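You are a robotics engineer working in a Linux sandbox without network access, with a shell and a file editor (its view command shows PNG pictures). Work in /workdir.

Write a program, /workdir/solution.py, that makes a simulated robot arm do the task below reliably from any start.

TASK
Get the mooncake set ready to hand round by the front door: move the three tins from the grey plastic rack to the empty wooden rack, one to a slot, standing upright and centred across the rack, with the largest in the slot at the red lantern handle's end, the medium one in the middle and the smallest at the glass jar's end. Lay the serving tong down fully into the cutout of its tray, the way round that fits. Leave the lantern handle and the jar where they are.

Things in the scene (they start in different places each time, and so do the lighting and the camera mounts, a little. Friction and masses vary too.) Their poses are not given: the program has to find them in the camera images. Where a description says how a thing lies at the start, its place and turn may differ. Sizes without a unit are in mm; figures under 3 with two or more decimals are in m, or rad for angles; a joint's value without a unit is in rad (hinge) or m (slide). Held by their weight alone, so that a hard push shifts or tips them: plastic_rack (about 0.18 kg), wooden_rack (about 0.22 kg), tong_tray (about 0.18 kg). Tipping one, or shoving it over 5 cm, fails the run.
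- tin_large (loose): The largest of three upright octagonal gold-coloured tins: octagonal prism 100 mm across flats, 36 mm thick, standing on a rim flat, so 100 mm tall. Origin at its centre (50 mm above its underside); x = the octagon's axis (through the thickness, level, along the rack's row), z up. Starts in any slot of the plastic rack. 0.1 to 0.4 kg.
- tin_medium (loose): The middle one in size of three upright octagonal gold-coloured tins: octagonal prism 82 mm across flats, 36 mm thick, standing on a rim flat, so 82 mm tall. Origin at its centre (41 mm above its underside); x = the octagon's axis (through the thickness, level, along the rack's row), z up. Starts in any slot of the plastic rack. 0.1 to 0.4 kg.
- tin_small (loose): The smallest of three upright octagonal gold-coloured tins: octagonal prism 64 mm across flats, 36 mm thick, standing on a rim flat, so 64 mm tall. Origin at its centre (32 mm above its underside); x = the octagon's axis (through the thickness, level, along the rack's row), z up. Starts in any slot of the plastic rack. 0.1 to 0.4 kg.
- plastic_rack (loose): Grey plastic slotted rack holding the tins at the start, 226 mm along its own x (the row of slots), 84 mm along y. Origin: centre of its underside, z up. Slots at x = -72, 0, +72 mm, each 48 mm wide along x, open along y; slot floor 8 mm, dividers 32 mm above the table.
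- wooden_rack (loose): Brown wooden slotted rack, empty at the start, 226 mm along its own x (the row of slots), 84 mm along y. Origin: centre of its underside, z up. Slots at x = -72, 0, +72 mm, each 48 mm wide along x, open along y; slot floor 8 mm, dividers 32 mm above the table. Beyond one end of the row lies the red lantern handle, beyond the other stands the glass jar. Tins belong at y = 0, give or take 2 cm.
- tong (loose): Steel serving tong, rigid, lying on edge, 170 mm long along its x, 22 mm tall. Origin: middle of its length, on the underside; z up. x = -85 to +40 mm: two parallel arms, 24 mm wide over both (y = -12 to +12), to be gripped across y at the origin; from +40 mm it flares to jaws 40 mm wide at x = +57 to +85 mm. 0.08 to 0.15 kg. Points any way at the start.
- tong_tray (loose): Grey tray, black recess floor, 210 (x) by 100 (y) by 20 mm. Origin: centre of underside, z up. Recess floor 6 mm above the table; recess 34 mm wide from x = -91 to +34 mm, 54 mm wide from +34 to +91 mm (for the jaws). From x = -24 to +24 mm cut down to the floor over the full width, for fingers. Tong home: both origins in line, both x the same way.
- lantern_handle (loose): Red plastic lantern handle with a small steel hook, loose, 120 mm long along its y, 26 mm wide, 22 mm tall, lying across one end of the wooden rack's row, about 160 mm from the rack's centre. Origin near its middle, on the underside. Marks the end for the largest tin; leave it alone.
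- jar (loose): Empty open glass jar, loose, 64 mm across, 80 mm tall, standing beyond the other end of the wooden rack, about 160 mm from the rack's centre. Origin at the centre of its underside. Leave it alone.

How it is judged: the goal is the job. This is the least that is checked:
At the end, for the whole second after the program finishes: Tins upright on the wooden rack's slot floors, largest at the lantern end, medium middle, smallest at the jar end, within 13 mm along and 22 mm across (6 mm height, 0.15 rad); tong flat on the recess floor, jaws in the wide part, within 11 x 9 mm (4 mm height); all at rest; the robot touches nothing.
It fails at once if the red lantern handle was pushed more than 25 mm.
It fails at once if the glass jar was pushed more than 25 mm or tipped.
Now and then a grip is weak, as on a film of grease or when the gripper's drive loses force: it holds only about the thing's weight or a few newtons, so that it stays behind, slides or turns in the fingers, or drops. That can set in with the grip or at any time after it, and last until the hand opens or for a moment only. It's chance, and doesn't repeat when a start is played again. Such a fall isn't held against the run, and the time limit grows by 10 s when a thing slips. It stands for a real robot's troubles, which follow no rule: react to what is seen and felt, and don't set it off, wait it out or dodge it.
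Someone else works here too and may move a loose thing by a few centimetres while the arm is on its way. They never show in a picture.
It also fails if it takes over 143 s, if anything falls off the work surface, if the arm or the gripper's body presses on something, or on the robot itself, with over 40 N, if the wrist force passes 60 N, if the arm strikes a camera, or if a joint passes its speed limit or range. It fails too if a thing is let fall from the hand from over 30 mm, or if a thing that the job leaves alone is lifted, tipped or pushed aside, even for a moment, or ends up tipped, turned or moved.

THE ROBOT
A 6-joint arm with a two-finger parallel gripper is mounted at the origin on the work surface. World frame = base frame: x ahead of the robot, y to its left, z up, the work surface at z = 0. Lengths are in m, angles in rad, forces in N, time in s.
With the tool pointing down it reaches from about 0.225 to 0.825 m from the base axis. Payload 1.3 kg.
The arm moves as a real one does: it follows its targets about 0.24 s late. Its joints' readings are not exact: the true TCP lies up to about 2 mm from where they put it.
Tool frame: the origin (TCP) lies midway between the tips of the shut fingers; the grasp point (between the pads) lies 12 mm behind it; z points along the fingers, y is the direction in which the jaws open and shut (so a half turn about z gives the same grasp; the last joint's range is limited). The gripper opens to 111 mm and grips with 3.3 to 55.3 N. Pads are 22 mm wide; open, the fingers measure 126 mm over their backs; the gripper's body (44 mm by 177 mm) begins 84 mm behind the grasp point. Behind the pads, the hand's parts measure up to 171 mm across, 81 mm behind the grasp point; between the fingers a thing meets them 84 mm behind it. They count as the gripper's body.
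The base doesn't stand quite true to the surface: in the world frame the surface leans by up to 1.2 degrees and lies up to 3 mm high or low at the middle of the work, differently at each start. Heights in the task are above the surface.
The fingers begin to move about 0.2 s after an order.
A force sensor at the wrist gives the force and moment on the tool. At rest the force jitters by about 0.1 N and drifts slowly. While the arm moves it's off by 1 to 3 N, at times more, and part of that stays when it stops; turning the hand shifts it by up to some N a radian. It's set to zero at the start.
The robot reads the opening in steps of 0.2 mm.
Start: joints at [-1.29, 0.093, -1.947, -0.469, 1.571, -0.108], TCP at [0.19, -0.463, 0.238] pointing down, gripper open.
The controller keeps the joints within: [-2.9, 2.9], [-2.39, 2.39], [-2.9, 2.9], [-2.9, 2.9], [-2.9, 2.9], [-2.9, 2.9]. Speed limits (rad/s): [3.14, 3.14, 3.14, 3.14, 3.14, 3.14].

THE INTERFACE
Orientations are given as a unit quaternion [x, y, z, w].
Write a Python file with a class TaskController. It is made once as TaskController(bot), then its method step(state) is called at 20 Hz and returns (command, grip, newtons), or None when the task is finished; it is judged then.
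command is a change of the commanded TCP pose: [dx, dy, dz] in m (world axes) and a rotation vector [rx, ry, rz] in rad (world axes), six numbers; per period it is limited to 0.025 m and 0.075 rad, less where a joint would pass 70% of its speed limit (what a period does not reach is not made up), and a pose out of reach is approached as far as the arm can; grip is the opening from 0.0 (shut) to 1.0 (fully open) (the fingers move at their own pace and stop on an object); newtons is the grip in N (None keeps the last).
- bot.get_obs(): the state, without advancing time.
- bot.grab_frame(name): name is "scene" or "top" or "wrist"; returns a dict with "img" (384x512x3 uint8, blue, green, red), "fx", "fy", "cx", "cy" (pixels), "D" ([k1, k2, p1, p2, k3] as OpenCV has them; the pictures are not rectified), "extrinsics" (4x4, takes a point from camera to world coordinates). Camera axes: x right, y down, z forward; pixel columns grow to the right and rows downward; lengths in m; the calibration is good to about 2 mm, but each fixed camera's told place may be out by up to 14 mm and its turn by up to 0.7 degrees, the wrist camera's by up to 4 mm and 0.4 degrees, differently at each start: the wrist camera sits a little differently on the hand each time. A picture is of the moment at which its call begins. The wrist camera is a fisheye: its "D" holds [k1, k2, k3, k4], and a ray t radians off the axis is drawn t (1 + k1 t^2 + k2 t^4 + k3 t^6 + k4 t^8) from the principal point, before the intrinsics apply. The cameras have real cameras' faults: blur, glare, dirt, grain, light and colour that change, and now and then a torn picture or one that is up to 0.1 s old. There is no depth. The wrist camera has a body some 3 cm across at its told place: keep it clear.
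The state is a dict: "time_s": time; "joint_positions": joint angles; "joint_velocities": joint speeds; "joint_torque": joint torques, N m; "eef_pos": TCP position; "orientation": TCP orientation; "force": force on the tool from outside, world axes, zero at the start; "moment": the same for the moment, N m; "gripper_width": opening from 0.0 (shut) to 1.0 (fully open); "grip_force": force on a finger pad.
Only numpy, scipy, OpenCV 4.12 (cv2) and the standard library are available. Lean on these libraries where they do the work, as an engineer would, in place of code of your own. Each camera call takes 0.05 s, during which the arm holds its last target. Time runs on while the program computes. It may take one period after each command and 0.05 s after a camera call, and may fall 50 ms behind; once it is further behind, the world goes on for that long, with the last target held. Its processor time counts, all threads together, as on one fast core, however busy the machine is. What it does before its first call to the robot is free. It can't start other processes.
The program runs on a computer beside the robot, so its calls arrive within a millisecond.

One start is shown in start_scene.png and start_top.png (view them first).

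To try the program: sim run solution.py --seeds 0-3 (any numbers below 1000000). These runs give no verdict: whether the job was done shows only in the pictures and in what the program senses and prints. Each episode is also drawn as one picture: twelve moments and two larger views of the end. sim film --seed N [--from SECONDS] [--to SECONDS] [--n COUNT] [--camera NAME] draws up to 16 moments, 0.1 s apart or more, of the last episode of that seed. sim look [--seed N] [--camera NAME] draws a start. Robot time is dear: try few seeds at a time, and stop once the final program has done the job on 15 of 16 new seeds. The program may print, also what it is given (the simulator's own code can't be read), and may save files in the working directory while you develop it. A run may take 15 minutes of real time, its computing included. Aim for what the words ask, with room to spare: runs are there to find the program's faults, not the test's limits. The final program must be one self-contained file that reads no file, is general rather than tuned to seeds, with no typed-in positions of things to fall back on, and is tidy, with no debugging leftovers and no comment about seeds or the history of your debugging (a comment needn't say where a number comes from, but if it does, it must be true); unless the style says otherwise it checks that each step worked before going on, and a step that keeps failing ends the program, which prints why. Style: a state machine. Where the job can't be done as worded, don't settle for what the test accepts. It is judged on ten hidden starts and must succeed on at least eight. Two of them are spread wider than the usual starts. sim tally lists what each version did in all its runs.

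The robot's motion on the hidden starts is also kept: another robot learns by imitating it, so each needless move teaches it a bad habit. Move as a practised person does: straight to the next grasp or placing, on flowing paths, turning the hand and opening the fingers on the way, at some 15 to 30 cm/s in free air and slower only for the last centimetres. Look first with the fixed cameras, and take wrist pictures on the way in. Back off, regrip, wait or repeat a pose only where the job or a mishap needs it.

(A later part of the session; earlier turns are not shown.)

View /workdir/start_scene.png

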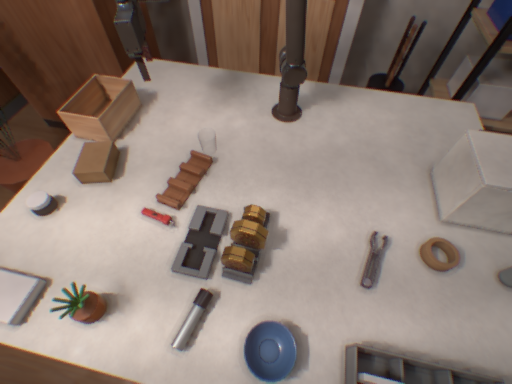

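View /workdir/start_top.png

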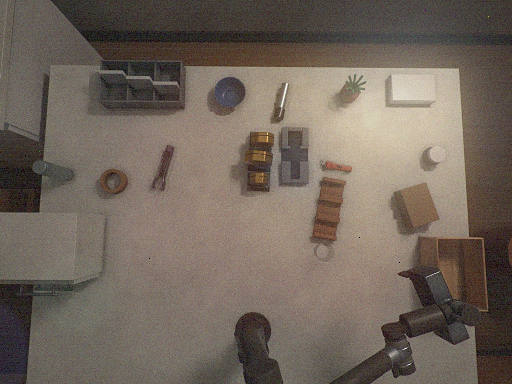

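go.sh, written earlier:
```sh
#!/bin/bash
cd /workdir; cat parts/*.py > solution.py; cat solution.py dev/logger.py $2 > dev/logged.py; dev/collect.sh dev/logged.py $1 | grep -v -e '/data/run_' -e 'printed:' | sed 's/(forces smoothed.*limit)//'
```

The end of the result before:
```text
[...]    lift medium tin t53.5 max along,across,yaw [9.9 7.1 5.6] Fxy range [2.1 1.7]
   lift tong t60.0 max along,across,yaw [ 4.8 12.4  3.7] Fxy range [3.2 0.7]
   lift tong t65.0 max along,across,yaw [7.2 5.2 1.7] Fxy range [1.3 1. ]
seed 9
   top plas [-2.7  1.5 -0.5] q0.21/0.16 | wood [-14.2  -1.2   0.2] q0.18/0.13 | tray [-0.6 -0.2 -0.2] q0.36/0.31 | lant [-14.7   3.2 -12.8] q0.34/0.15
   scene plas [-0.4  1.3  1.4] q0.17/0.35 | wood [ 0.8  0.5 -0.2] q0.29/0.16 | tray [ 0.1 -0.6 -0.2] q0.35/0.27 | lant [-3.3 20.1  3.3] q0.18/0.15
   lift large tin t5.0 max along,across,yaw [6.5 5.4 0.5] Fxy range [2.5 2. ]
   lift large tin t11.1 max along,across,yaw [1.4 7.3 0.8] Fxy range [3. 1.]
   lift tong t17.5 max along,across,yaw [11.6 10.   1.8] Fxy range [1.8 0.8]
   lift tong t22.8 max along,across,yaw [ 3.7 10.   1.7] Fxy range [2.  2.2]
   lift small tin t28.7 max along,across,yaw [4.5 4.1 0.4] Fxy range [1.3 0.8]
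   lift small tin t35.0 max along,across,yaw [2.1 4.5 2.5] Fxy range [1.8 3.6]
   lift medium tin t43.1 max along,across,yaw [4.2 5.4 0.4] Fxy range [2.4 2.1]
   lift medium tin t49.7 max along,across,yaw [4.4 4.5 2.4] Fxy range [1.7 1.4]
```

```bash
cd /workdir && cat > dev/lift.py <<'E'
from lib import *
for s in sys.argv[2:]:
    S=[e for e in events(s) if e[0]=='step']
    for i in range(1,len(S)):
        if S[i][2]=='CARRY' and S[i-1][2]=='GRIP' and S[i][3]!='tong':
            p0=S[i][5]; R=level(0,0,0,np.arctan2(p0[1],p0[0]))[:3,:3]
            print('seed',s,S[i][3],'r %.2f'%np.hypot(*p0[:2]))
            for e in S[i-int(sys.argv[1]):i+13]:
                print('  %.2f'%e[1]['time_s'],e[2][:5],'ref',((e[4]-p0)[:3]@R*1000).round(1),'act',((e[5]-p0)[:3]@R*1000).round(1),'lean',np.degrees(np.r_[e[5][4:],0]@R)[:2].round(2),'trim',(e[6][:3]@R*1000).round(1),'F',(e[1]['force']@R).round(1),'w%.1f'%(e[1]['gripper_width']*111))
E
cd dev; python3 lift.py 9 48
```

```text
seed 48 large tin r 0.58
  12.59 REACH ref [ 0.3  0.4 -1.4] act [ 0.2 -2.4  7.4] lean [-0.35 -0.01] trim [ 3.9 -0.9  0.3] F [-0.1 -0.  -0.3] w58.1
  12.64 GRIP ref [ 0.3  0.4 -1.7] act [ 0.  -1.9  5.5] lean [-0.29 -0.  ] trim [ 3.8 -1.   0.4] F [-0.2 -0.1 -0.1] w58.1
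  12.69 GRIP ref [ 0.3  0.4 -1.9] act [-0.1 -1.4  4.1] lean [-0.24 -0.  ] trim [ 3.8 -1.   0.4] F [-0.2 -0.  -0.1] w58.1
  12.74 GRIP ref [ 0.3  0.4 -2. ] act [-0.1 -1.   2.9] lean [-0.2 -0. ] trim [ 3.8 -1.   0.4] F [-0.  -0.3  0. ] w58.1
  12.79 GRIP ref [ 0.3  0.4 -2.1] act [-0.1 -0.7  2. ] lean [-0.16 -0.01] trim [ 3.8 -1.   0.4] F [-0.2 -0.4 -0.1] w58.1
  12.84 GRIP ref [ 0.3  0.4 -2.1] act [-0.2 -0.4  1.3] lean [-0.13 -0.01] trim [ 3.8 -1.   0.4] F [-0.3 -0.2 -0.2] w58.1
  12.89 GRIP ref [ 0.3  0.4 -2.2] act [-0.2 -0.2  0.7] lean [-0.1  -0.01] trim [ 3.8 -1.   0.4] F [-0.2 -0.4 -0.1] w54.5
  12.94 GRIP ref [ 0.3  0.4 -2.2] act [-0.2 -0.1  0.3] lean [-0.09 -0.01] trim [ 3.8 -1.   0.4] F [-0.2 -0.4  0.2] w48.2
  12.99 GRIP ref [ 0.3  0.4 -2.2] act [-0.2 -0.   0. ] lean [-0.07 -0.01] trim [ 3.8 -1.   0.4] F [-0.2 -0.3 -0.1] w40.8
  13.04 CARRY ref [0.3 0.4 0.3] act [0. 0. 0.] lean [-0.07 -0.03] trim [ 3.8 -1.   0.4] F [ 0.4 -0.4 -0.7] w35.9
  13.09 CARRY ref [0.3 0.4 5.3] act [ 0. -0. -0.] lean [-0.07 -0.04] trim [ 3.8 -1.1  0.6] F [-0.8 -0.2  2.2] w35.9
  13.14 CARRY ref [ 0.3  0.4 12.7] act [ 0. -0. -0.] lean [-0.07 -0.04] trim [ 3.8 -1.1  0.9] F [-0.7 -0.1  1.6] w35.9
  13.19 CARRY ref [ 0.3  0.4 21.8] act [ 0. -0. -0.] lean [-0.07 -0.04] trim [ 3.7 -1.2  1.1] F [-0.8 -0.2  1.6] w35.9
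  13.24 CARRY ref [ 0.8  2.8 29.7] act [-0.  0. -0.] lean [-0.06  0.  ] trim [ 3.7 -1.2  1.2] F [ 0.9 -0.3  1.4] w35.9
  13.29 CARRY ref [ 1.8  7.7 36.5] act [-2.   0.1 -0. ] lean [-0.02  0.4 ] trim [ 3.4 -1.2  1. ] F [ 0.9 -0.1  0.3] w35.9
  13.34 CARRY ref [ 3.3 15.1 42.2] act [-5.7  0.   0.4] lean [-0.11  1.11] trim [ 2.5 -1.2  0.3] F [-1.   0.3 -2.1] w35.9
  13.39 CARRY ref [ 5.3 24.8 46.9] act [-7.8  0.2  3.3] lean [-0.21  1.55] trim [ 1.5 -1.2 -0.6] F [-1.2 -0.8 -5.1] w35.9
  13.44 CARRY ref [ 7.9 37.1 50.7] act [-7.   0.6  9.7] lean [-0.48  1.46] trim [ 0.7 -1.3 -1.4] F [-1.  -1.9 -3.6] w35.9
  13.49 CARRY ref [10.9 51.8 53.8] act [-4.7  3.6 17.1] lean [-0.41  1.17] trim [ 0.3 -1.2 -1.8] F [-0.6 -1.6 -2.9] w35.9
  13.54 CARRY ref [15.5 74.1 57.1] act [-2.5  8.2 23.9] lean [-0.43  0.98] trim [ 0.1 -1.  -2.1] F [-1.  -0.9 -3.1] w35.9
  13.64 CARRY ref [18.5 88.7 58.5] act [ 2.1 23.4 34.7] lean [-0.34  0.75] trim [ 0.  -0.1 -2.9] F [-0.4 -0.6 -3. ] w35.9
  13.69 CARRY ref [ 21.5 103.4  59.4] act [ 4.8 33.  39.6] lean [-0.11  0.56] trim [ 0.   0.2 -3.2] F [-0.2 -0.3 -2.8] w35.9
seed 48 small tin r 0.65
  18.69 REACH ref [ 0.5 -1.  -1.4] act [-0.6  1.4  6.1] lean [0.06 0.13] trim [ 3.9 -2.2  0.2] F [-0.4 -0.3  0.1] w58.1
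  18.74 GRIP ref [ 0.5 -1.  -1.6] act [-0.5  1.   4.6] lean [0.06 0.1 ] trim [ 3.8 -2.1  0.3] F [-0.3 -0.2  0. ] w58.1
  18.79 GRIP ref [ 0.5 -1.  -1.8] act [-0.4  0.8  3.4] lean [0.06 0.08] trim [ 3.8 -2.1  0.3] F [-0.2 -0.4 -0. ] w58.1
  18.84 GRIP ref [ 0.5 -1.  -1.9] act [-0.3  0.6  2.5] lean [0.06 0.06] trim [ 3.8 -2.1  0.3] F [-0.1 -0.5  0.2] w58.1
  18.89 GRIP ref [ 0.5 -1.  -2. ] act [-0.2  0.4  1.7] lean [0.06 0.05] trim [ 3.8 -2.1  0.3] F [-0.4 -0.4  0.1] w58.1
  18.94 GRIP ref [ 0.5 -1.  -2. ] act [-0.1  0.2  1.2] lean [0.06 0.04] trim [ 3.8 -2.1  0.3] F [-0.2 -0.2  0.3] w58.1
  18.99 GRIP ref [ 0.5 -1.  -2. ] act [-0.1  0.1  0.7] lean [0.06 0.04] trim [ 3.8 -2.1  0.3] F [-0.4 -0.3  0.2] w54.5
  19.04 GRIP ref [ 0.5 -1.  -2. ] act [-0.1  0.1  0.4] lean [0.06 0.03] trim [ 3.8 -2.1  0.3] F [-0.5 -0.3  0.1] w48.2
  19.09 GRIP ref [ 0.5 -1.  -2.1] act [-0.   0.   0.1] lean [0.06 0.03] trim [ 3.8 -2.1  0.3] F [-0.4 -0.2  0.2] w40.8
  19.14 CARRY ref [ 0.5 -1.   0.4] act [0. 0. 0.] lean [0.06 0.02] trim [ 3.8 -2.1  0.3] F [-0.6 -0.3  0.3] w36.0
  19.19 CARRY ref [ 0.5 -1.   5.4] act [ 0.1  0.  -0. ] lean [0.06 0.01] trim [ 3.7 -1.9  0.6] F [-0.9 -0.2  0.9] w36.0
  19.24 CARRY ref [ 0.5 -1.  12.9] act [ 0.1 -0.  -0. ] lean [0.06 0.01] trim [ 3.7 -1.8  0.8] F [-0.7 -0.2  0.8] w36.0
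  19.29 CARRY ref [ 0.5 -1.  22.9] act [ 0.1 -0.  -0. ] lean [0.06 0.01] trim [ 3.6 -1.7  1. ] F [-0.7 -0.2  0.7] w36.0
  19.34 CARRY ref [-1.1  1.  34.4] act [ 0. -0. -0.] lean [0.06 0.04] trim [ 3.6 -1.6  1.1] F [-0.1 -0.2  1.1] w36.0
  19.39 CARRY ref [-4.2  4.8 44.9] act [-1.4 -0.   0.1] lean [0.09 0.36] trim [ 3.3 -1.5  0.8] F [ 0.9 -0.3  0.7] w36.0
  19.44 CARRY ref [-9.  10.7 54.4] act [-4.7  0.1  0.7] lean [0.12 1.02] trim [ 2.6 -1.5  0.2] F [-0.5 -0.5 -2.4] w36.0
  19.49 CARRY ref [-15.3  18.4  63.3] act [-6.7  0.4  5.1] lean [0.16 1.32] trim [ 1.7 -1.3 -0.5] F [-0.5 -0.3 -3.6] w36.0
  19.54 CARRY ref [-23.2  28.1  71.7] act [-6.9  0.5 13.9] lean [0.15 1.12] trim [ 0.9 -1.3 -0.9] F [ 0.6  0.1 -1.4] w36.0
  19.59 CARRY ref [-31.3  38.   79.9] act [-7.4  0.9 24.1] lean [0.04 0.85] trim [ 0.4 -1.4 -1. ] F [ 0.4 -1.3 -1.4] w36.0
  19.64 CARRY ref [-43.4  52.9  92.5] act [-8.5  3.6 34.5] lean [-0.    0.61] trim [ 0.1 -1.5 -0.8] F [-0.4 -1.1 -1.9] w36.0
  19.74 CARRY ref [-52.9  64.5  99.6] act [-12.7  15.2  56.6] lean [ 0.   -0.18] trim [ 0.5 -1.3  0.6] F [ 0.4 -0.8 -0.5] w36.0
  19.79 CARRY ref [-62.4  76.1 105.6] act [-16.8  22.1  64.7] lean [ 0.1  -0.31] trim [ 0.9 -1.3  1.1] F [ 0.9  0.1 -0.8] w36.0
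seed 48 medium tin r 0.51
  25.04 REACH ref [ 1.2 -1.  -0. ] act [0.5 0.7 9.3] lean [0.08 0.08] trim [ 5.  -2.2  1.8] F [-0.3 -0.4  0. ] w58.1
  25.09 GRIP ref [ 1.2 -1.  -0.3] act [0.2 0.5 6.9] lean [0.09 0.12] trim [ 4.9 -2.1  1.8] F [-0.1 -0.1 -0.1] w58.1
  25.14 GRIP ref [ 1.2 -1.  -0.6] act [-0.   0.4  5. ] lean [0.09 0.15] trim [ 4.9 -2.1  1.8] F [-0.2 -0.3 -0.2] w58.1
  25.19 GRIP ref [ 1.2 -1.  -0.7] act [-0.2  0.2  3.5] lean [0.09 0.17] trim [ 4.9 -2.1  1.8] F [-0.3 -0.2 -0.1] w58.1
  25.24 GRIP ref [ 1.2 -1.  -0.8] act [-0.2  0.1  2.3] lean [0.09 0.17] trim [ 4.9 -2.1  1.8] F [-0.2 -0.4 -0.1] w58.1
  25.29 GRIP ref [ 1.2 -1.  -0.9] act [-0.2  0.   1.5] lean [0.09 0.17] trim [ 4.9 -2.1  1.8] F [-0.4 -0.2 -0.1] w58.1
  25.34 GRIP ref [ 1.2 -1.  -0.9] act [-0.2 -0.   0.8] lean [0.09 0.18] trim [ 4.9 -2.1  1.8] F [-0.5 -0.3  0. ] w54.5
  25.39 GRIP ref [ 1.2 -1.  -0.9] act [-0.3 -0.1  0.3] lean [0.09 0.18] trim [ 4.9 -2.1  1.8] F [-0.2 -0.2 -0.1] w48.2
  25.44 GRIP ref [ 1.2 -1.  -1. ] act [-0.3 -0.1 -0. ] lean [0.09 0.18] trim [ 4.9 -2.1  1.8] F [-0.4 -0.1 -0.1] w40.8
  25.49 CARRY ref [ 1.2 -1.   1.5] act [0. 0. 0.] lean [0.13 0.12] trim [ 4.9 -2.1  1.8] F [ 0.9 -0.3 -0.6] w35.9
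  25.54 CARRY ref [ 1.2 -1.   6.5] act [ 0.1 -0.  -0. ] lean [0.12 0.1 ] trim [ 4.7 -1.9  1.8] F [-0.7 -0.2  1.8] w35.9
  25.59 CARRY ref [ 1.2 -1.  14. ] act [ 0.1 -0.  -0. ] lean [0.12 0.1 ] trim [ 4.6 -1.8  1.9] F [-0.9 -0.2  1.8] w35.9
  25.64 CARRY ref [ 1.2 -1.  24. ] act [ 0.1 -0.  -0. ] lean [0.12 0.1 ] trim [ 4.5 -1.7  2. ] F [-1.1  0.   2.1] w35.9
  25.69 CARRY ref [ 1.6  1.4 33.4] act [-0.1  0.   0. ] lean [0.14 0.19] trim [ 4.3 -1.6  2. ] F [ 1.4 -0.1  1.1] w35.9
  25.74 CARRY ref [ 2.3  6.4 41.8] act [-2.9  0.1  0.2] lean [0.16 0.73] trim [ 3.8 -1.5  1.7] F [-0.1 -0.3 -1. ] w35.9
  25.79 CARRY ref [ 3.3 13.8 49.5] act [-6.1  0.6  1.8] lean [0.26 1.31] trim [ 2.8 -1.3  1.1] F [-0.8  0.1 -2.7] w35.9
  25.84 CARRY ref [ 4.6 23.7 56.5] act [-6.6  0.9  7.1] lean [0.31 1.37] trim [ 1.9 -1.1  0.6] F [-1.1  0.1 -2.5] w35.9
  25.89 CARRY ref [ 6.3 36.1 63.2] act [-5.4  0.6 14.5] lean [0.11 1.22] trim [ 1.3 -1.   0.2] F [ 0.1 -0.5 -1.9] w35.9
  25.94 CARRY ref [ 8.4 51.  69.9] act [-4.   2.6 22.2] lean [0.06 1.09] trim [ 0.9 -1.  -0.1] F [-0.4 -0.9 -1.6] w35.9
  25.99 CARRY ref [11.3 71.8 79.2] act [-2.5  7.2 29.7] lean [0.06 0.99] trim [ 0.6 -0.8 -0.3] F [-0.2 -0.6 -1.6] w35.9
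  26.09 CARRY ref [13.2 85.9 86. ] act [ 1.5 21.8 44.3] lean [0.05 0.72] trim [ 0.5 -0.1 -0.8] F [-0.6 -0.2 -2.2] w35.9
  26.14 CARRY ref [15.  99.  92.8] act [ 3.4 30.6 50.6] lean [0.17 0.62] trim [ 0.4 -0.  -1.2] F [-0.  -0.2 -1.2] w35.9
```

```bash
cd /workdir && cat > dev/lift2.py <<'E'
from lib import *
for s in sys.argv[1:]:
    S=[e for e in events(s) if e[0]=='step']
    for i in range(1,len(S)):
        if S[i][2]=='CARRY' and S[i-1][2]=='GRIP' and S[i][3]=='medium tin':
            q0=S[i][1]['joint_positions']; print(q0, np.hypot(*S[i][5][:2]))
            for e in S[i-2:i+13]:
                print('  %.2f'%e[1]['time_s'],((e[1]['joint_positions']-q0)*1000).round(1),e[1]['joint_torque'].round(2), np.degrees(e[6][3:]).round(2))
E
cd dev; python3 lift2.py 48 46 0
```

```text
[-0.1342  0.4722 -2.1679 -1.0669  1.5728  1.4047] 0.5094713486723206
  25.39 [ 0.1 -1.3  0.1  2.3 -0.7  0.2] [-1.49 -6.98  3.35 -3.12  0.11 -0.14] [ 0.29 -0.69 -0.31]
  25.44 [ 0.  -0.4 -0.1  1.2 -0.7  0.1] [-1.52 -6.91  3.33 -3.11  0.12 -0.14] [ 0.29 -0.69 -0.31]
  25.49 [0. 0. 0. 0. 0. 0.] [-1.49 -6.44  3.11 -3.11  0.08 -0.14] [ 0.29 -0.69 -0.31]
  25.54 [ 0.   0.2 -0.1 -0.6 -0.1  0. ] [-1.56 -6.25  3.02 -3.01  0.07 -0.14] [ 0.28 -0.67 -0.29]
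  25.59 [ 0.   0.2 -0.  -0.6 -0.   0. ] [-1.58 -7.77  3.14 -2.73  0.02 -0.14] [ 0.28 -0.66 -0.28]
  25.64 [ 0.   0.2 -0.  -0.7 -0.1  0.1] [ -1.62 -13.93   3.78  -1.33   0.01  -0.15] [ 0.27 -0.64 -0.27]
  25.69 [-0.  -0.2  0.7  2.1  0.1 -0.3] [ -1.69 -20.34   5.06  -0.73  -0.04  -0.14] [ 0.27 -0.63 -0.25]
  25.74 [-0.2 -5.5 -0.5 15.6 -0.6 -0.3] [ -1.71 -21.25   7.48  -1.22  -0.06  -0.15] [ 0.27 -0.61 -0.14]
  25.79 [ -0.1 -15.   -1.3  34.5   0.   -0.3] [ -0.62 -23.86  10.88  -1.7   -0.09  -0.08] [ 0.26 -0.58  0.03]
  25.84 [  0.1 -29.5   1.7  53.2   0.8  -0. ] [  1.81 -21.78  10.14  -1.51  -0.13   0.12] [ 0.26 -0.54  0.19]
  25.89 [  1.1 -45.9   8.8  73.7  -2.3   3.7] [  2.84 -20.73   9.41  -1.29  -0.04   0.12] [ 0.23 -0.53  0.31]
  25.94 [  5.5 -62.4  17.2  96.3  -2.8  10.4] [  3.37 -20.21   9.5   -1.27  -0.03   0.11] [ 0.19 -0.54  0.39]
  25.99 [ 14.7 -77.9  26.7 119.5  -2.5  20.7] [  2.81 -20.01   9.79  -1.28  -0.05   0.11] [ 0.15 -0.54  0.46]
  26.09 [  44.  -104.5   49.6  164.2   -2.    50.7] [  1.71 -19.23   9.71  -1.21  -0.05   0.15] [ 0.08 -0.53  0.55]
  26.14 [  60.3 -114.6   61.2  184.4    0.4   67.6] [  2.33 -19.38  10.08  -1.23  -0.04   0.11] [ 0.06 -0.51  0.59]
[-0.0832  0.5765 -1.9258 -0.9307  1.5723  1.3918] 0.585576194510696
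  23.99 [ 0.2 -1.   0.1  1.4  0.1  0. ] [-1.43 -8.86  4.07 -3.1  -0.12 -0.13] [ 0.12 -1.36  0.18]
  24.04 [ 0.1 -0.4 -0.   0.6  0.1 -0.1] [-1.48 -8.88  4.06 -3.14 -0.13 -0.12] [ 0.12 -1.36  0.18]
  24.09 [0. 0. 0. 0. 0. 0.] [-1.48 -8.7   3.98 -3.16 -0.15 -0.12] [ 0.12 -1.36  0.18]
  24.14 [ 0.1  0.1 -0.1 -0.3 -0.2 -0. ] [-1.56 -8.34  3.9  -3.17 -0.1  -0.13] [ 0.12 -1.35  0.18]
  24.19 [ 0.   0.1 -0.1 -0.4 -0.1 -0. ] [-1.55 -9.75  4.05 -2.97 -0.11 -0.15] [ 0.12 -1.34  0.18]
  24.24 [ 0.1  0.1 -0.1 -0.4 -0.2 -0. ] [ -1.67 -14.66   4.68  -1.81  -0.14  -0.2 ] [ 0.12 -1.33  0.19]
  24.29 [ 0.   0.1  0.4  0.8 -0.1 -0.4] [ -1.79 -22.84   5.84  -0.85  -0.14  -0.15] [ 0.12 -1.32  0.19]
  24.34 [-0.3 -2.9  0.1 10.1  0.2 -0.5] [ -1.35 -23.72   7.8   -0.99  -0.13  -0.15] [ 0.12 -1.31  0.26]
  24.39 [-0.3 -9.  -1.3 26.1 -1.9 -0.5] [ -0.9  -26.85  10.3   -1.69  -0.06  -0.07] [ 0.12 -1.3   0.42]
  24.44 [ -0.4 -18.7  -1.1  39.4  -0.9  -3.5] [  1.54 -26.77  11.94  -1.65  -0.1    0.11] [ 0.15 -1.29  0.58]
  24.49 [  0.2 -31.9   1.9  52.   -2.5   0.2] [  2.7  -25.2   11.    -1.52  -0.06   0.14] [ 0.14 -1.29  0.68]
  24.54 [  3.1 -46.2   5.9  63.3  -3.9   6.1] [  3.88 -23.98  10.26  -1.34   0.04   0.13] [ 0.11 -1.31  0.72]
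  24.59 [ 10.5 -60.6   8.4  74.   -3.6  14.8] [  3.66 -23.26  10.01  -1.25   0.08   0.14] [ 0.08 -1.32  0.7 ]
  24.69 [ 37.5 -87.    8.3  92.8  -2.2  39.7] [  1.9  -23.15   8.55  -1.46   0.13   0.11] [ 0.04 -1.33  0.61]
  24.74 [ 52.8 -98.3   8.4  99.6   0.7  53.9] [  2.35 -23.53   6.89  -1.34   0.1    0.15] [ 0.04 -1.31  0.54]
[-0.5511  0.6434 -1.7897 -0.8627  1.5716 -1.7051] 0.6264296094705665
  32.87 [ 2.1 -0.7  0.3  1.1  2.6  0.4] [-1.88 -9.8   4.48 -3.16 -0.08 -0.14] [ 0.15  1.2  -1.02]
  32.92 [ 0.7 -0.2  0.1  0.4  0.4  0.1] [-1.54 -9.87  4.48 -3.14 -0.1  -0.12] [ 0.15  1.2  -1.02]
  32.97 [0. 0. 0. 0. 0. 0.] [-1.76 -9.64  4.4  -3.17 -0.07 -0.13] [ 0.15  1.2  -1.02]
  33.02 [-0.3  0.  -0.1 -0.4  0.7  0.1] [-2.02 -9.45  4.42 -3.15 -0.11 -0.13] [ 0.11  1.21 -1.03]
  33.07 [-0.6  0.1 -0.1 -0.4  1.4 -0. ] [ -1.99 -10.76   4.44  -2.95  -0.16  -0.14] [ 0.08  1.22 -1.04]
  33.12 [-1.   0.1 -0.1 -0.4  2.2 -0.1] [ -1.99 -15.3    4.98  -1.84  -0.12  -0.11] [ 0.05  1.23 -1.06]
  33.17 [-1.2  0.   0.3  0.7  2.7 -0.8] [ -1.97 -24.04   6.08  -0.88  -0.12  -0.15] [ 0.03  1.25 -1.07]
  33.22 [-1.6 -2.3  0.2  8.9  2.5 -1. ] [ -1.78 -25.18   7.96  -0.88  -0.11  -0.09] [ 0.01  1.3  -1.03]
  33.27 [-1.8 -8.1 -1.3 25.1  1.4 -1.1] [ -1.31 -28.3   10.28  -1.69  -0.11  -0.13] [-0.01  1.38 -0.9 ]
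  33.32 [ -1.7 -17.7  -1.5  39.3   2.   -0.3] [  0.94 -29.21  12.52  -1.69  -0.12  -0.07] [-0.04  1.48 -0.77]
  33.37 [ -1.4 -32.1   0.3  52.7   3.8  -0.3] [  1.81 -27.11  11.75  -1.59  -0.14   0.1 ] [-0.06  1.57 -0.68]
  33.42 [  0.  -48.4   3.   64.7   0.5   1.2] [  1.85 -25.69  10.86  -1.37  -0.13   0.12] [-0.11  1.59 -0.65]
  33.47 [  2.  -65.7   3.7  75.9  -2.1   4.5] [  1.83 -24.62   9.86  -1.27  -0.1    0.13] [-0.18  1.56 -0.65]
  33.57 [ 20.6 -98.    2.3  92.7  -9.   14.7] [  3.82 -23.79   4.81  -1.21   0.1    0.13] [-0.32  1.34 -0.75]
  33.62 [  37.3 -112.7   -2.    97.     3.2   20.7] [  1.62 -22.85   4.21  -1.02   0.05   0.13] [-0.35  1.33 -0.88]
```

```bash
cd /workdir && cat > /tmp/e.py <<'E'
import sys; sys.path.insert(0,'dev'); from ed import sub
sub('a_geom','''def tin_symmetries(T):''','''def is_askew(T):
    """Whether none of a thing's axes is vertical."""
    return np.abs(T[2, :3]).max() < 0.9999


def tin_symmetries(T):''')
sub('c_coarse','''def fit_best_of(view, model, guesses, others, reach, turn):
    """The best fit, free to tilt, from many rough guesses."""
    fits = sorted((best_fit(view, model, T, others, reach, turn, resting(10 * MM, 0.05), 1) for T in guesses),
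                  key=lambda fit: -fit[1])[:6]
    for _ in range(3):
        fits = [refine(view, model, T, others, resting(10 * MM, 0.15)) for T, _ in fits]
    return max(fits, key=lambda fit: fit[1])
''','''def fit_fallen(view, model, guesses, table, others, reach, turn):
    """The best fit from many rough guesses: lying squarely, unless a leaning pose fits clearly better."""
    rough = sorted((best_fit(view, model, T, others, reach, turn, resting(10 * MM, 0.05 * is_askew(T)), 1)
                    for T in guesses), key=lambda fit: -fit[1])
    square = [fit for fit in rough if not is_askew(fit[0])][:3]
    fits = [polish(view, model, fit, others, resting(10 * MM)) for fit in square]
    for T, _ in rough[:6]:
        for _ in range(3):
            T, agreement = refine(view, model, T, others, resting(10 * MM, 0.15))
        if apply(T, model.corners)[:, 2].min() > table - 8 * MM:
            fits.append((T, agreement))
    return max(fits, key=lambda fit: fit[1] - 0.04 * is_askew(fit[0]))
''','fit_best_of(view, MODELS[name], guesses, others, 24','fit_fallen(view, MODELS[name], guesses, table, others, 24',
'fit_best_of(view, MODELS[TONG], guesses, others, 69','fit_fallen(view, MODELS[TONG], guesses, table, others, 69')
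sub('d_arm','''    def halt(self):''','''    def start_rising(self):
        """The joints' friction reverses as a descent turns into a lift, which would pull the hand towards the base."""
        self.trim[:2] -= 6 * MM * unit(self.reference[:2])

    def halt(self):''')
sub('f_ctrl','0.1 * max(self.arm.velocity[2], 0)','0.05 * max(self.arm.velocity[2], 0)',
'''            self.goal = coordinates(job.start @ job.grasp)
''','''            self.goal = coordinates(job.start @ job.grasp)
            arm.forces.clear()
''','tilt=0.08 * (tilt_of(job.start) > 0.01)','tilt=0.08 * is_askew(job.start)',
'''            self.held = Track(MODELS[job.name], held)
''','''            self.held = Track(MODELS[job.name], held)
            arm.start_rising()
''',"world.poses[name] = T if tilt_of(T) > 0.05 else level(*T[:3, 3], yaw_of(T))","world.poses[name] = T")
sub('d_arm','''        return self.forces[-1] - np.median(list(self.forces)[:5], axis=0)''','''        forces = list(self.forces) or [self.force]
        return forces[-1] - np.median(forces[:5], axis=0)''')
E
python3 /tmp/e.py; cat > dev/t21.py <<'E'
from lib import *
import solution as S
ims=[]
for s in sys.argv[1:]:
    for e in events(s):
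        if e[0]=='frame' and e[1]=='wrist': fr=e
        if e[0]=='fallen':
            v=View(fr[3],True); v.camera=e[2]; st=fr[2]; T=tool(st); w=st['gripper_width']*.111
            hand=[(f,T@pose((0,k*w/2,0))) for k,f in FINGERS.items()]+[(HAND_BODY,T)]
            n=e[4]; W=World(e[5],None); near=e[5][n][:3,3]; tins=[(MODELS[t],e[5][t]) for t in TIN_SIZE if t!=n]
            table=e[5][PLASTIC][2,3]; t0=time.process_time()
            if n==TONG: r=fit_fallen_tong(v,near,table,hand+tins)
            else: r=fit_fallen_tin(v,n,gold_spot(v,hand+tins,near),table,hand+W.solids([n]))
            print(s,n,'old',show(e[3][0]),e[3][0][2,:3].round(2),round(e[3][1],2),'new',show(r[0]),r[0][2,:3].round(2),round(r[1],2),'table %.1f'%(table*1000),'%.1fs'%(time.process_time()-t0))
            ims.append(draw(fr[3]['img'],v,[(MODELS[n],r[0])],1,hand))
cv2.imwrite('/workdir/pics/a.png',grid(ims,4))
E
cd dev; python3 t21.py 0 7 9
cat > rel.py <<'E'
from lib import *
for s in sys.argv[1:]:
    S=[e for e in events(s) if e[0]=='step']
    for i in range(1,len(S)):
        if S[i][2]=='CHECK' and S[i-1][2]=='RELEASE':
            p0=S[i][5]; R=level(0,0,0,np.arctan2(p0[1],p0[0]))[:3,:3]
            print(s,S[i][3],[tuple(((e[5]-p0)[:3]@R*1000).round().astype(int).tolist()) for e in S[i+1:i+10]])
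E
python3 rel.py 48 46
```

View /workdir/pics/a.png

```text
0 large tin old [ 435.4 -218.3   56.   155. ] [-0.01 -0.03  1.  ] 0.38 new [ 435.1 -218.1   57.7  155.1] [0. 0. 1.] 0.36 table -0.0 1.7s
7 large tin old [ 439.2 -308.    17.2  116.7] [-0.93 -0.04  0.36] 0.35 new [ 436.4 -304.5   14.1   32.4] [-1.  0.  0.] 0.35 table 1.4 1.9s
7 large tin old [ 276.5 -231.7   15.6  117.7] [-1.   -0.01  0.09] 0.44 new [ 276.1 -231.2   15.1   32.3] [-1.  0.  0.] 0.39 table 1.4 2.0s
7 small tin old [ 426.  -270.1   27.1  165.8] [-0.01 -0.07  1.  ] 0.34 new [ 425.9 -271.7   29.9  165.9] [0. 0. 1.] 0.34 table 0.8 1.3s
7 medium tin old [ 459.6 -294.2   36.   136.8] [ 0.01 -0.05  1.  ] 0.35 new [ 459.8 -295.5   38.2  137.1] [0. 0. 1.] 0.34 table 2.2 1.3s
7 tong old [617.1 229.7  22.2 -12.5] [-0.03 -0.09  1.  ] 0.32 new [618.3 231.8  24.1 -12.6] [0. 0. 1.] 0.33 table 2.2 6.0s
9 large tin old [469.2 -99.2  47.4 166.2] [ 0.02 -0.05  1.  ] 0.35 new [ 469.4 -100.3   47.5  -13.4] [0. 0. 1.] 0.34 table -3.0 1.6s
9 tong old [568.8  23.8  -4.1 -25. ] [-0.01 -0.03  1.  ] 0.36 new [568.9  23.4  -5.8 -24.8] [0. 0. 1.] 0.36 table -3.0 5.2s
9 small tin old [537.8 -86.9  31.6 164.9] [0.03 0.05 1.  ] 0.35 new [538.4 -87.1  29.8 -14.4] [0. 0. 1.] 0.33 table -4.1 1.6s
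9 medium tin old [ 534.4 -304.1   44.3   -0.6] [ 0.   -0.04  1.  ] 0.35 new [ 534.4 -304.4   41.5   -0.6] [0. 0. 1.] 0.34 table -2.3 2.0s
48 tong [(-1, 0, 0), (-2, 0, -1), (-2, 0, 4), (-3, 0, 9), (-4, 0, 23), (-3, 0, 30), (-3, 1, 38), (-3, 3, 47), (-2, 7, 56)]
48 large tin [(-1, 0, -1), (-1, 0, -1), (-5, 1, -2), (-6, 1, 2), (-6, 1, 8), (-5, 1, 17), (-3, 0, 26), (-3, 0, 34), (-3, -1, 41)]
48 small tin [(-1, 0, 0), (-2, 0, -1), (-4, 1, 2), (-5, 1, 6), (-6, 1, 12), (-5, 1, 19), (-4, 1, 27), (-4, 0, 34), (-5, 0, 39)]
48 medium tin [(0, 0, 0), (-1, 0, -1), (-4, 0, 1), (-4, 0, 6), (-5, 0, 12), (-4, 0, 21), (-3, 0, 30), (-2, 0, 38), (-2, 0, 45)]
46 tong [(0, 0, 1), (-1, 0, 0), (-4, 0, 0), (-4, 0, 5), (-5, 0, 12), (-5, 0, 22), (-5, 1, 33), (-5, 4, 44), (-7, 8, 54)]
46 large tin [(-1, 0, -1), (-1, 0, -1), (-4, 1, 2), (-5, 1, 6), (-6, 1, 11), (-5, 1, 19), (-5, 1, 27), (-6, 0, 33), (-8, -1, 39)]
46 small tin [(-1, 0, 0), (-1, 0, -1), (-4, 0, 0), (-5, 0, 4), (-5, 0, 11), (-4, 0, 19), (-3, 0, 28), (-3, 0, 37), (-4, -1, 44)]
46 medium tin [(-1, 0, -1), (-2, 0, -1), (-4, 0, 2), (-5, 0, 6), (-6, 1, 12), (-6, 1, 21), (-4, 0, 31), (-3, 0, 40), (-3, 0, 48)]
```

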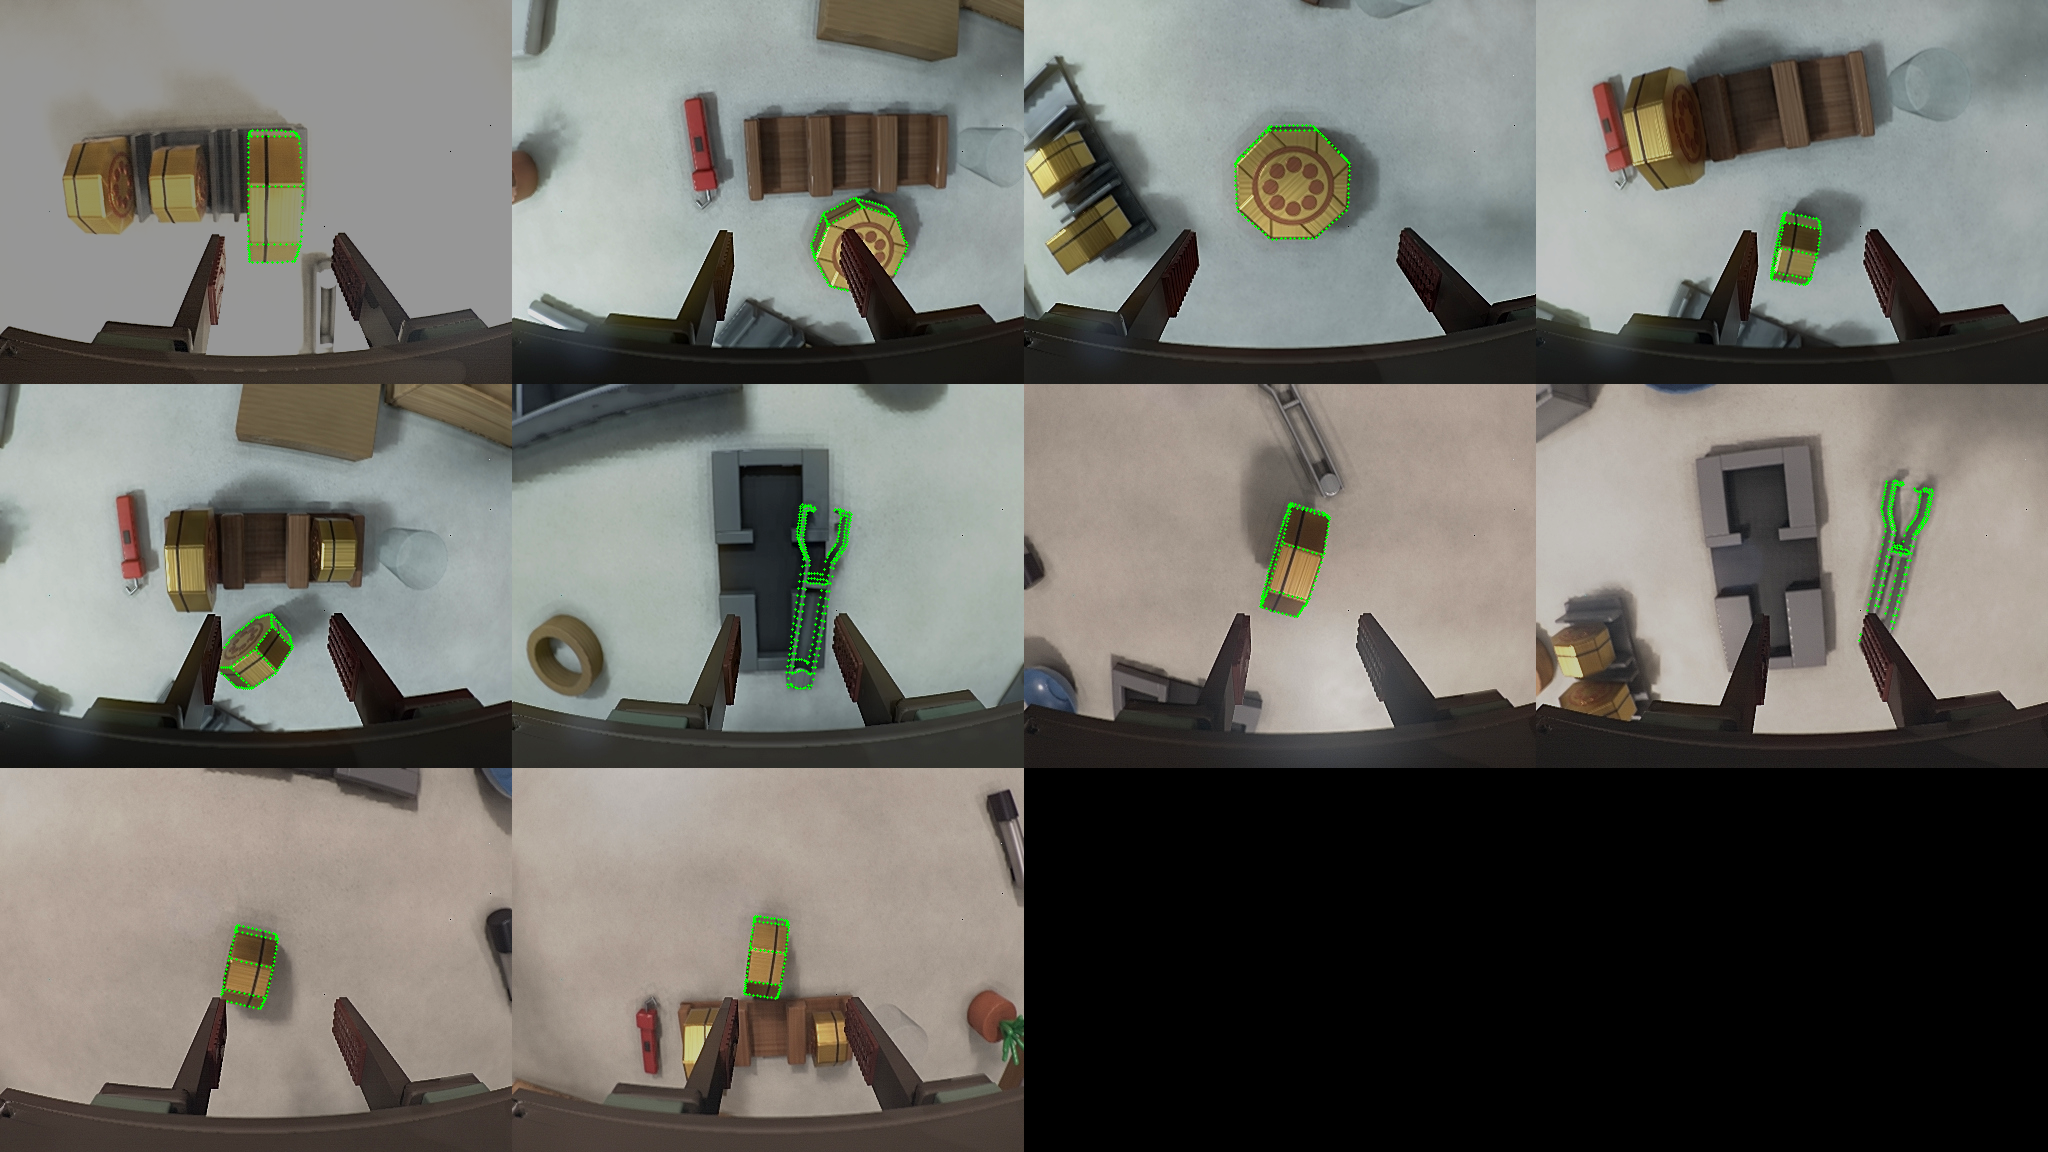

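```bash
cd /workdir && python3 - <<'E'
import sys; sys.path.insert(0,'dev'); from ed import sub
sub('f_ctrl','''            if job.support:
                world.measure_table(job.support)
''','''            arm.start_rising()
            if job.support:
                world.measure_table(job.support)
''')
E
cat dev/t6.py | head -40; cat > dev/t22.py <<'E'
import os; os.environ['OMP_NUM_THREADS']=os.environ['OPENBLAS_NUM_THREADS']='1'
from lib import *
import solution as S, builtins
from multiprocessing import Pool
def run(s):
    d=load('start_%d'%s); rec=[]
    def mx(*a,**k):
        if len(a)==1 and isinstance(a[0],list) and 'key' in k and sys._getframe(1).f_code.co_name in('find_tins','find_tray'):
            v=sorted(map(k['key'],a[0])); rec.append((v[-1],v[-1]-v[-2]))
        return builtins.max(*a,**k)
    S.max=mx
    fr=d['frames'] if 'frames' in d else d
    V=[View(fr[n][0] if isinstance(fr[n],list) else fr[n],False) for n in('top','scene')]
    K,miss=survey(V)
    T=K[0][WOOD]; end=level(.16,0,0)
    red=sum(redness(v,k[WOOD]@end)-redness(v,half_turned(k[WOOD])@end) for v,k in zip(V,K))
    return (s,*rec[0],*rec[1],red)
if __name__=='__main__':
    print(type(load('start_0')), list(load('start_0'))[:6] if isinstance(load('start_0'),dict) else '')
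    with Pool(4) as P: R=np.array(P.map(run,range(60)))
    for c,n in((2,'order'),(4,'tray'),(5,'red')): print(n,R[R[:,c].argsort()][:7][:,[0,c]].round(2).tolist(),'median',np.median(R[:,c]).round(2))
E
cd dev; python3 t22.py
```

```text
from lib import *
import solution
ims=[];K={}
for s in range(60):
    d=load(f'start_{s}'); DEBUG.clear()
    vs=[View(d[k][0],False) for k in ('top','scene')]
    t=time.process_time(); k,_=survey(vs); print(s,round(time.process_time()-t,2),DEBUG); K[s]=k
    A,B=np.meshgrid(np.arange(-120,120,1.),np.arange(50,-50,-1.))
    ims.append(np.vstack([sample(bright(d[c][0]['img']),*v.project(apply(kk[TONG],np.dstack([A,B,A*0+15])*MM)).transpose(2,0,1),cv2.INTER_CUBIC) for c,v,kk in zip(('top','scene'),vs,k)]))
    cv2.putText(ims[-1],str(s),(2,14),0,.5,(0,0,255))
cv2.imwrite('pics/a.png',grid(ims,8)); pickle.dump(K,open('data/K.pkl','wb'))
<class 'dict'> ['state', 'top', 'scene', 'wrist']
order [[48.0, 0.2], [7.0, 0.22], [29.0, 0.24], [59.0, 0.25], [17.0, 0.26], [52.0, 0.28], [47.0, 0.28]] median 0.38
tray [[54.0, 0.11], [53.0, 0.12], [20.0, 0.13], [30.0, 0.15], [45.0, 0.16], [33.0, 0.17], [26.0, 0.17]] median 0.21
red [[29.0, 0.77], [0.0, 0.93], [18.0, 0.95], [46.0, 0.99], [8.0, 1.0], [4.0, 1.02], [50.0, 1.05]] median 1.22
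```

```bash
cd /workdir && cat > /tmp/e.py <<'E'
import sys; sys.path.insert(0,'dev'); from ed import sub
sub('c_coarse','''    if sum(redness(view, T @ end) - redness(view, half_turned(T) @ end) for view, T in zip(views, racks)) < 0:
        racks = [half_turned(T) for T in racks]
    return [{WOOD: T, HANDLE: T @ end, JAR: half_turned(T) @ end} for T in racks]
''','''    redder = sum(redness(view, T @ end) - redness(view, half_turned(T) @ end) for view, T in zip(views, racks))
    if redder < 0:
        racks = [half_turned(T) for T in racks]
    return [{WOOD: T, HANDLE: T @ end, JAR: half_turned(T) @ end} for T in racks], abs(redder) / 0.3
''','''def find_tray(views, guesses):
    ways = [[best_fit(view, MODELS[TRAY], T, [], 15 * MM, 0.1, resting(0.0), 1) for view, T in zip(views, starts)]
            for starts in (guesses, map(half_turned, guesses))]
    return [{TRAY: T} for T, _ in max(ways, key=lambda fits: sum(agreement for _, agreement in fits))]
''','''def clear_winner(options, lead):
    """The best of some (result, agreement) pairs, and its lead over the next as a multiple of `lead`."""
    (_, second), (result, best) = sorted(options, key=lambda option: option[1])[-2:]
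    return result, (best - second) / lead


def find_tray(views, guesses):
    """The tray, the way round whose edges fit best."""
    options = []
    for starts in (guesses, map(half_turned, guesses)):
        fits = [best_fit(view, MODELS[TRAY], T, [], 15 * MM, 0.1, resting(0.0), 1) for view, T in zip(views, starts)]
        options.append(([{TRAY: T} for T, _ in fits], sum(agreement for _, agreement in fits)))
    return clear_winner(options, 0.06)
''','''def find_tong(views, guesses):
''','''def find_tong(views, guesses):
    """The tong, pointing to its wider end. The wrist camera will check this, so a doubt does not matter."""
''','''for T in guesses]


def find_tins''','''for T in guesses], 1.0


def find_tins''','return max(options, key=lambda option: option[1])[0]','return clear_winner(options, 0.12)',
'''def survey(views):
    """Every thing's pose in each of the two fixed views, and the names of those that were not found."""
    known, missing = [{}, {}], []''','''def find_everything(views):
    """Every thing's pose in each of the two fixed views, and how clearly each showed (1 or more is clear)."""
    known, clarity = [{}, {}], {}''','''        if likeness < 0.6:
            missing.append(name)
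        for poses, found in zip(known, finder(views, guesses)):
            poses.update(found)
    return known, missing''','''        findings, certainty = finder(views, guesses)
        clarity[name] = min(likeness / 0.6, certainty)
        for poses, found in zip(known, findings):
            poses.update(found)
    return known, clarity''')
sub('f_ctrl','''        (top, scene), missing = survey(views)
        if missing:
            return self.retry(f"the fixed cameras do not show the {missing[0]} clearly", State.SURVEY, 8)
''','''        (top, scene), clarity = find_everything(views)
        faintest = min(clarity, key=clarity.get)
        problem = f"the fixed cameras do not show the {faintest} clearly"
        if clarity[faintest] < (1.0 if self.failures.get(problem, 0) < 3 else 0.5):
            return self.retry(problem, State.SURVEY, 8)
''')
E
python3 /tmp/e.py; sed -i 's/=survey(/=find_everything(/' dev/moved2.py
cat > dev/t22.py <<'E'
import os; os.environ['OMP_NUM_THREADS']=os.environ['OPENBLAS_NUM_THREADS']='1'
from lib import *
from multiprocessing import Pool
def run(s):
    d=load('start_%d'%s)
    K,c=find_everything([View(d[n][0],False) for n in('top','scene')]); return list(c.values())
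if __name__=='__main__':
    with Pool(4) as P: R=np.array(P.map(run,range(60)))
    print(np.sort(R,0)[:4])
E
cd dev; python3 t22.py
cat > slide.py <<'E'

_Logged = TaskController
class TaskController(_Logged):
    """Development only: loosens the fingers for a moment, once per thing, part way through its carry."""
    FRACTION={'large tin':0.3,'small tin':0.6,'medium tin':0.97,'tong':0.4}
    def step(s, st):
        r = super().step(st)
        if not hasattr(s,'dropped'): s.dropped={}
        if r is not None and s.state is State.CARRY and s.job.support and s.job.name in s.FRACTION:
            n=s.job.name; p=s.arm.actual[:2]
            f=np.linalg.norm(p-s.start[:2])/np.linalg.norm(s.goal[:2]-s.start[:2])
            if n not in s.dropped and f>s.FRACTION[n]-0.15: s.dropped[n]=s.arm.time; print('LOOSEN',n,round(s.arm.time,1)); return r[0],(s.arm.opening+0.0006)/GRIPPER_SPAN,3.3
        return r
E
cd ..; dev/go.sh 10,11 dev/slide.py
```

```text
[[1.7021 1.65   1.8945 1.    ]
 [2.3308 1.823  1.8969 1.    ]
 [2.5475 1.8576 2.0485 1.    ]
 [2.5607 1.8689 2.153  1.    ]]
seed 10: ran (61.19 s, 1.44 s of it while the program computed)
  peaks : {'wrist_N': 10.99, 'joint_speed': 0.47}
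    LOOSEN large tin 4.2
    LOOSEN small tin 10.6
    11.1 s: the small tin slipped out of the fingers.
    15.6 s: the hand bumped into something on its way to the small tin.
    LOOSEN medium tin 36.2
    36.7 s: the medium tin slipped out of the fingers.
    LOOSEN tong 56.1
    reach@0.0 grip@3.0 carry@3.4 set_d@5.4 relea@6.5 check@6.7 reach@6.8 grip@9.2 carry@9.7 find@11.1 reach@12.4 find@15.6 reach@17.6 grip@20.5 carry@20.9 set_d@24.1 relea@24.8 check@25.0 reach@25.3 grip@28.3 carry@28.7 set_d@30.9 relea@31.9 check@32.2 reach@32.4 grip@34.5 carry@34.9 find@36.7 reach@37.8 grip@41.1 carry@41.5 set_d@44.3 relea@44.9 check@45.2 reach@45.3 grip@48.5 carry@48.9 set_d@51.1 relea@52.1 check@52.3 reach@52.5 grip@54.7 carry@55.1 set_d@58.1 relea@58.9 check@59.2 leave@59.3 done@59.8 todo []
seed 11: ran (85.12 s, 3.92 s of it while the program computed)
  peaks : {'wrist_N': 37.69, 'joint_speed': 0.47}
    LOOSEN large tin 4.6
    LOOSEN tong 12.5
    14.7 s: the tong caught on the way down.
    LOOSEN small tin 21.7
    LOOSEN medium tin 30.6
    31.1 s: the medium tin slipped out of the fingers.
    32.6 s: the medium tin is not in view.
    45.6 s: the medium tin is not where it was expected.
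    50.4 s: the hand bumped into something on its way to the medium tin.
    52.0 s: the medium tin is not in view.
    55.9 s: the medium tin is not where it was expected.
    65.3 s: the hand bumped into something on its way to the medium tin.
    70.1 s: the hand bumped into something on its way to the medium tin.
    74.5 s: the hand bumped into something on its way to the medium tin.
    78.9 s: the medium tin is not where it was expected.
    Giving up: the hand bumped into something on its way to the medium tin (5 times).
    reach@0.0 grip@3.2 carry@3.6 set_d@6.7 relea@7.6 check@7.8 reach@8.0 grip@11.1 carry@11.5 set_d@14.3 back_@14.7 carry@15.3 set_d@16.1 relea@16.7 check@16.9 reach@17.1 grip@19.5 carry@19.9 set_d@23.3 relea@24.2 check@24.5 reach@24.6 grip@28.0 carry@28.4 find@31.1 reach@33.6 find@45.6 reach@47.4 find@50.4 reach@53.2 find@55.9 reach@57.5 find@65.3 reach@66.7 find@70.1 reach@71.6 find@74.5 reach@76.5 find@78.9 reach@81.0 done@83.7 todo ['medium tin']
seed 10 drawn, picture: /workdir/pics/film_74_10.png
seed 11 drawn, picture: /workdir/pics/film_74_11.png
2 run
```

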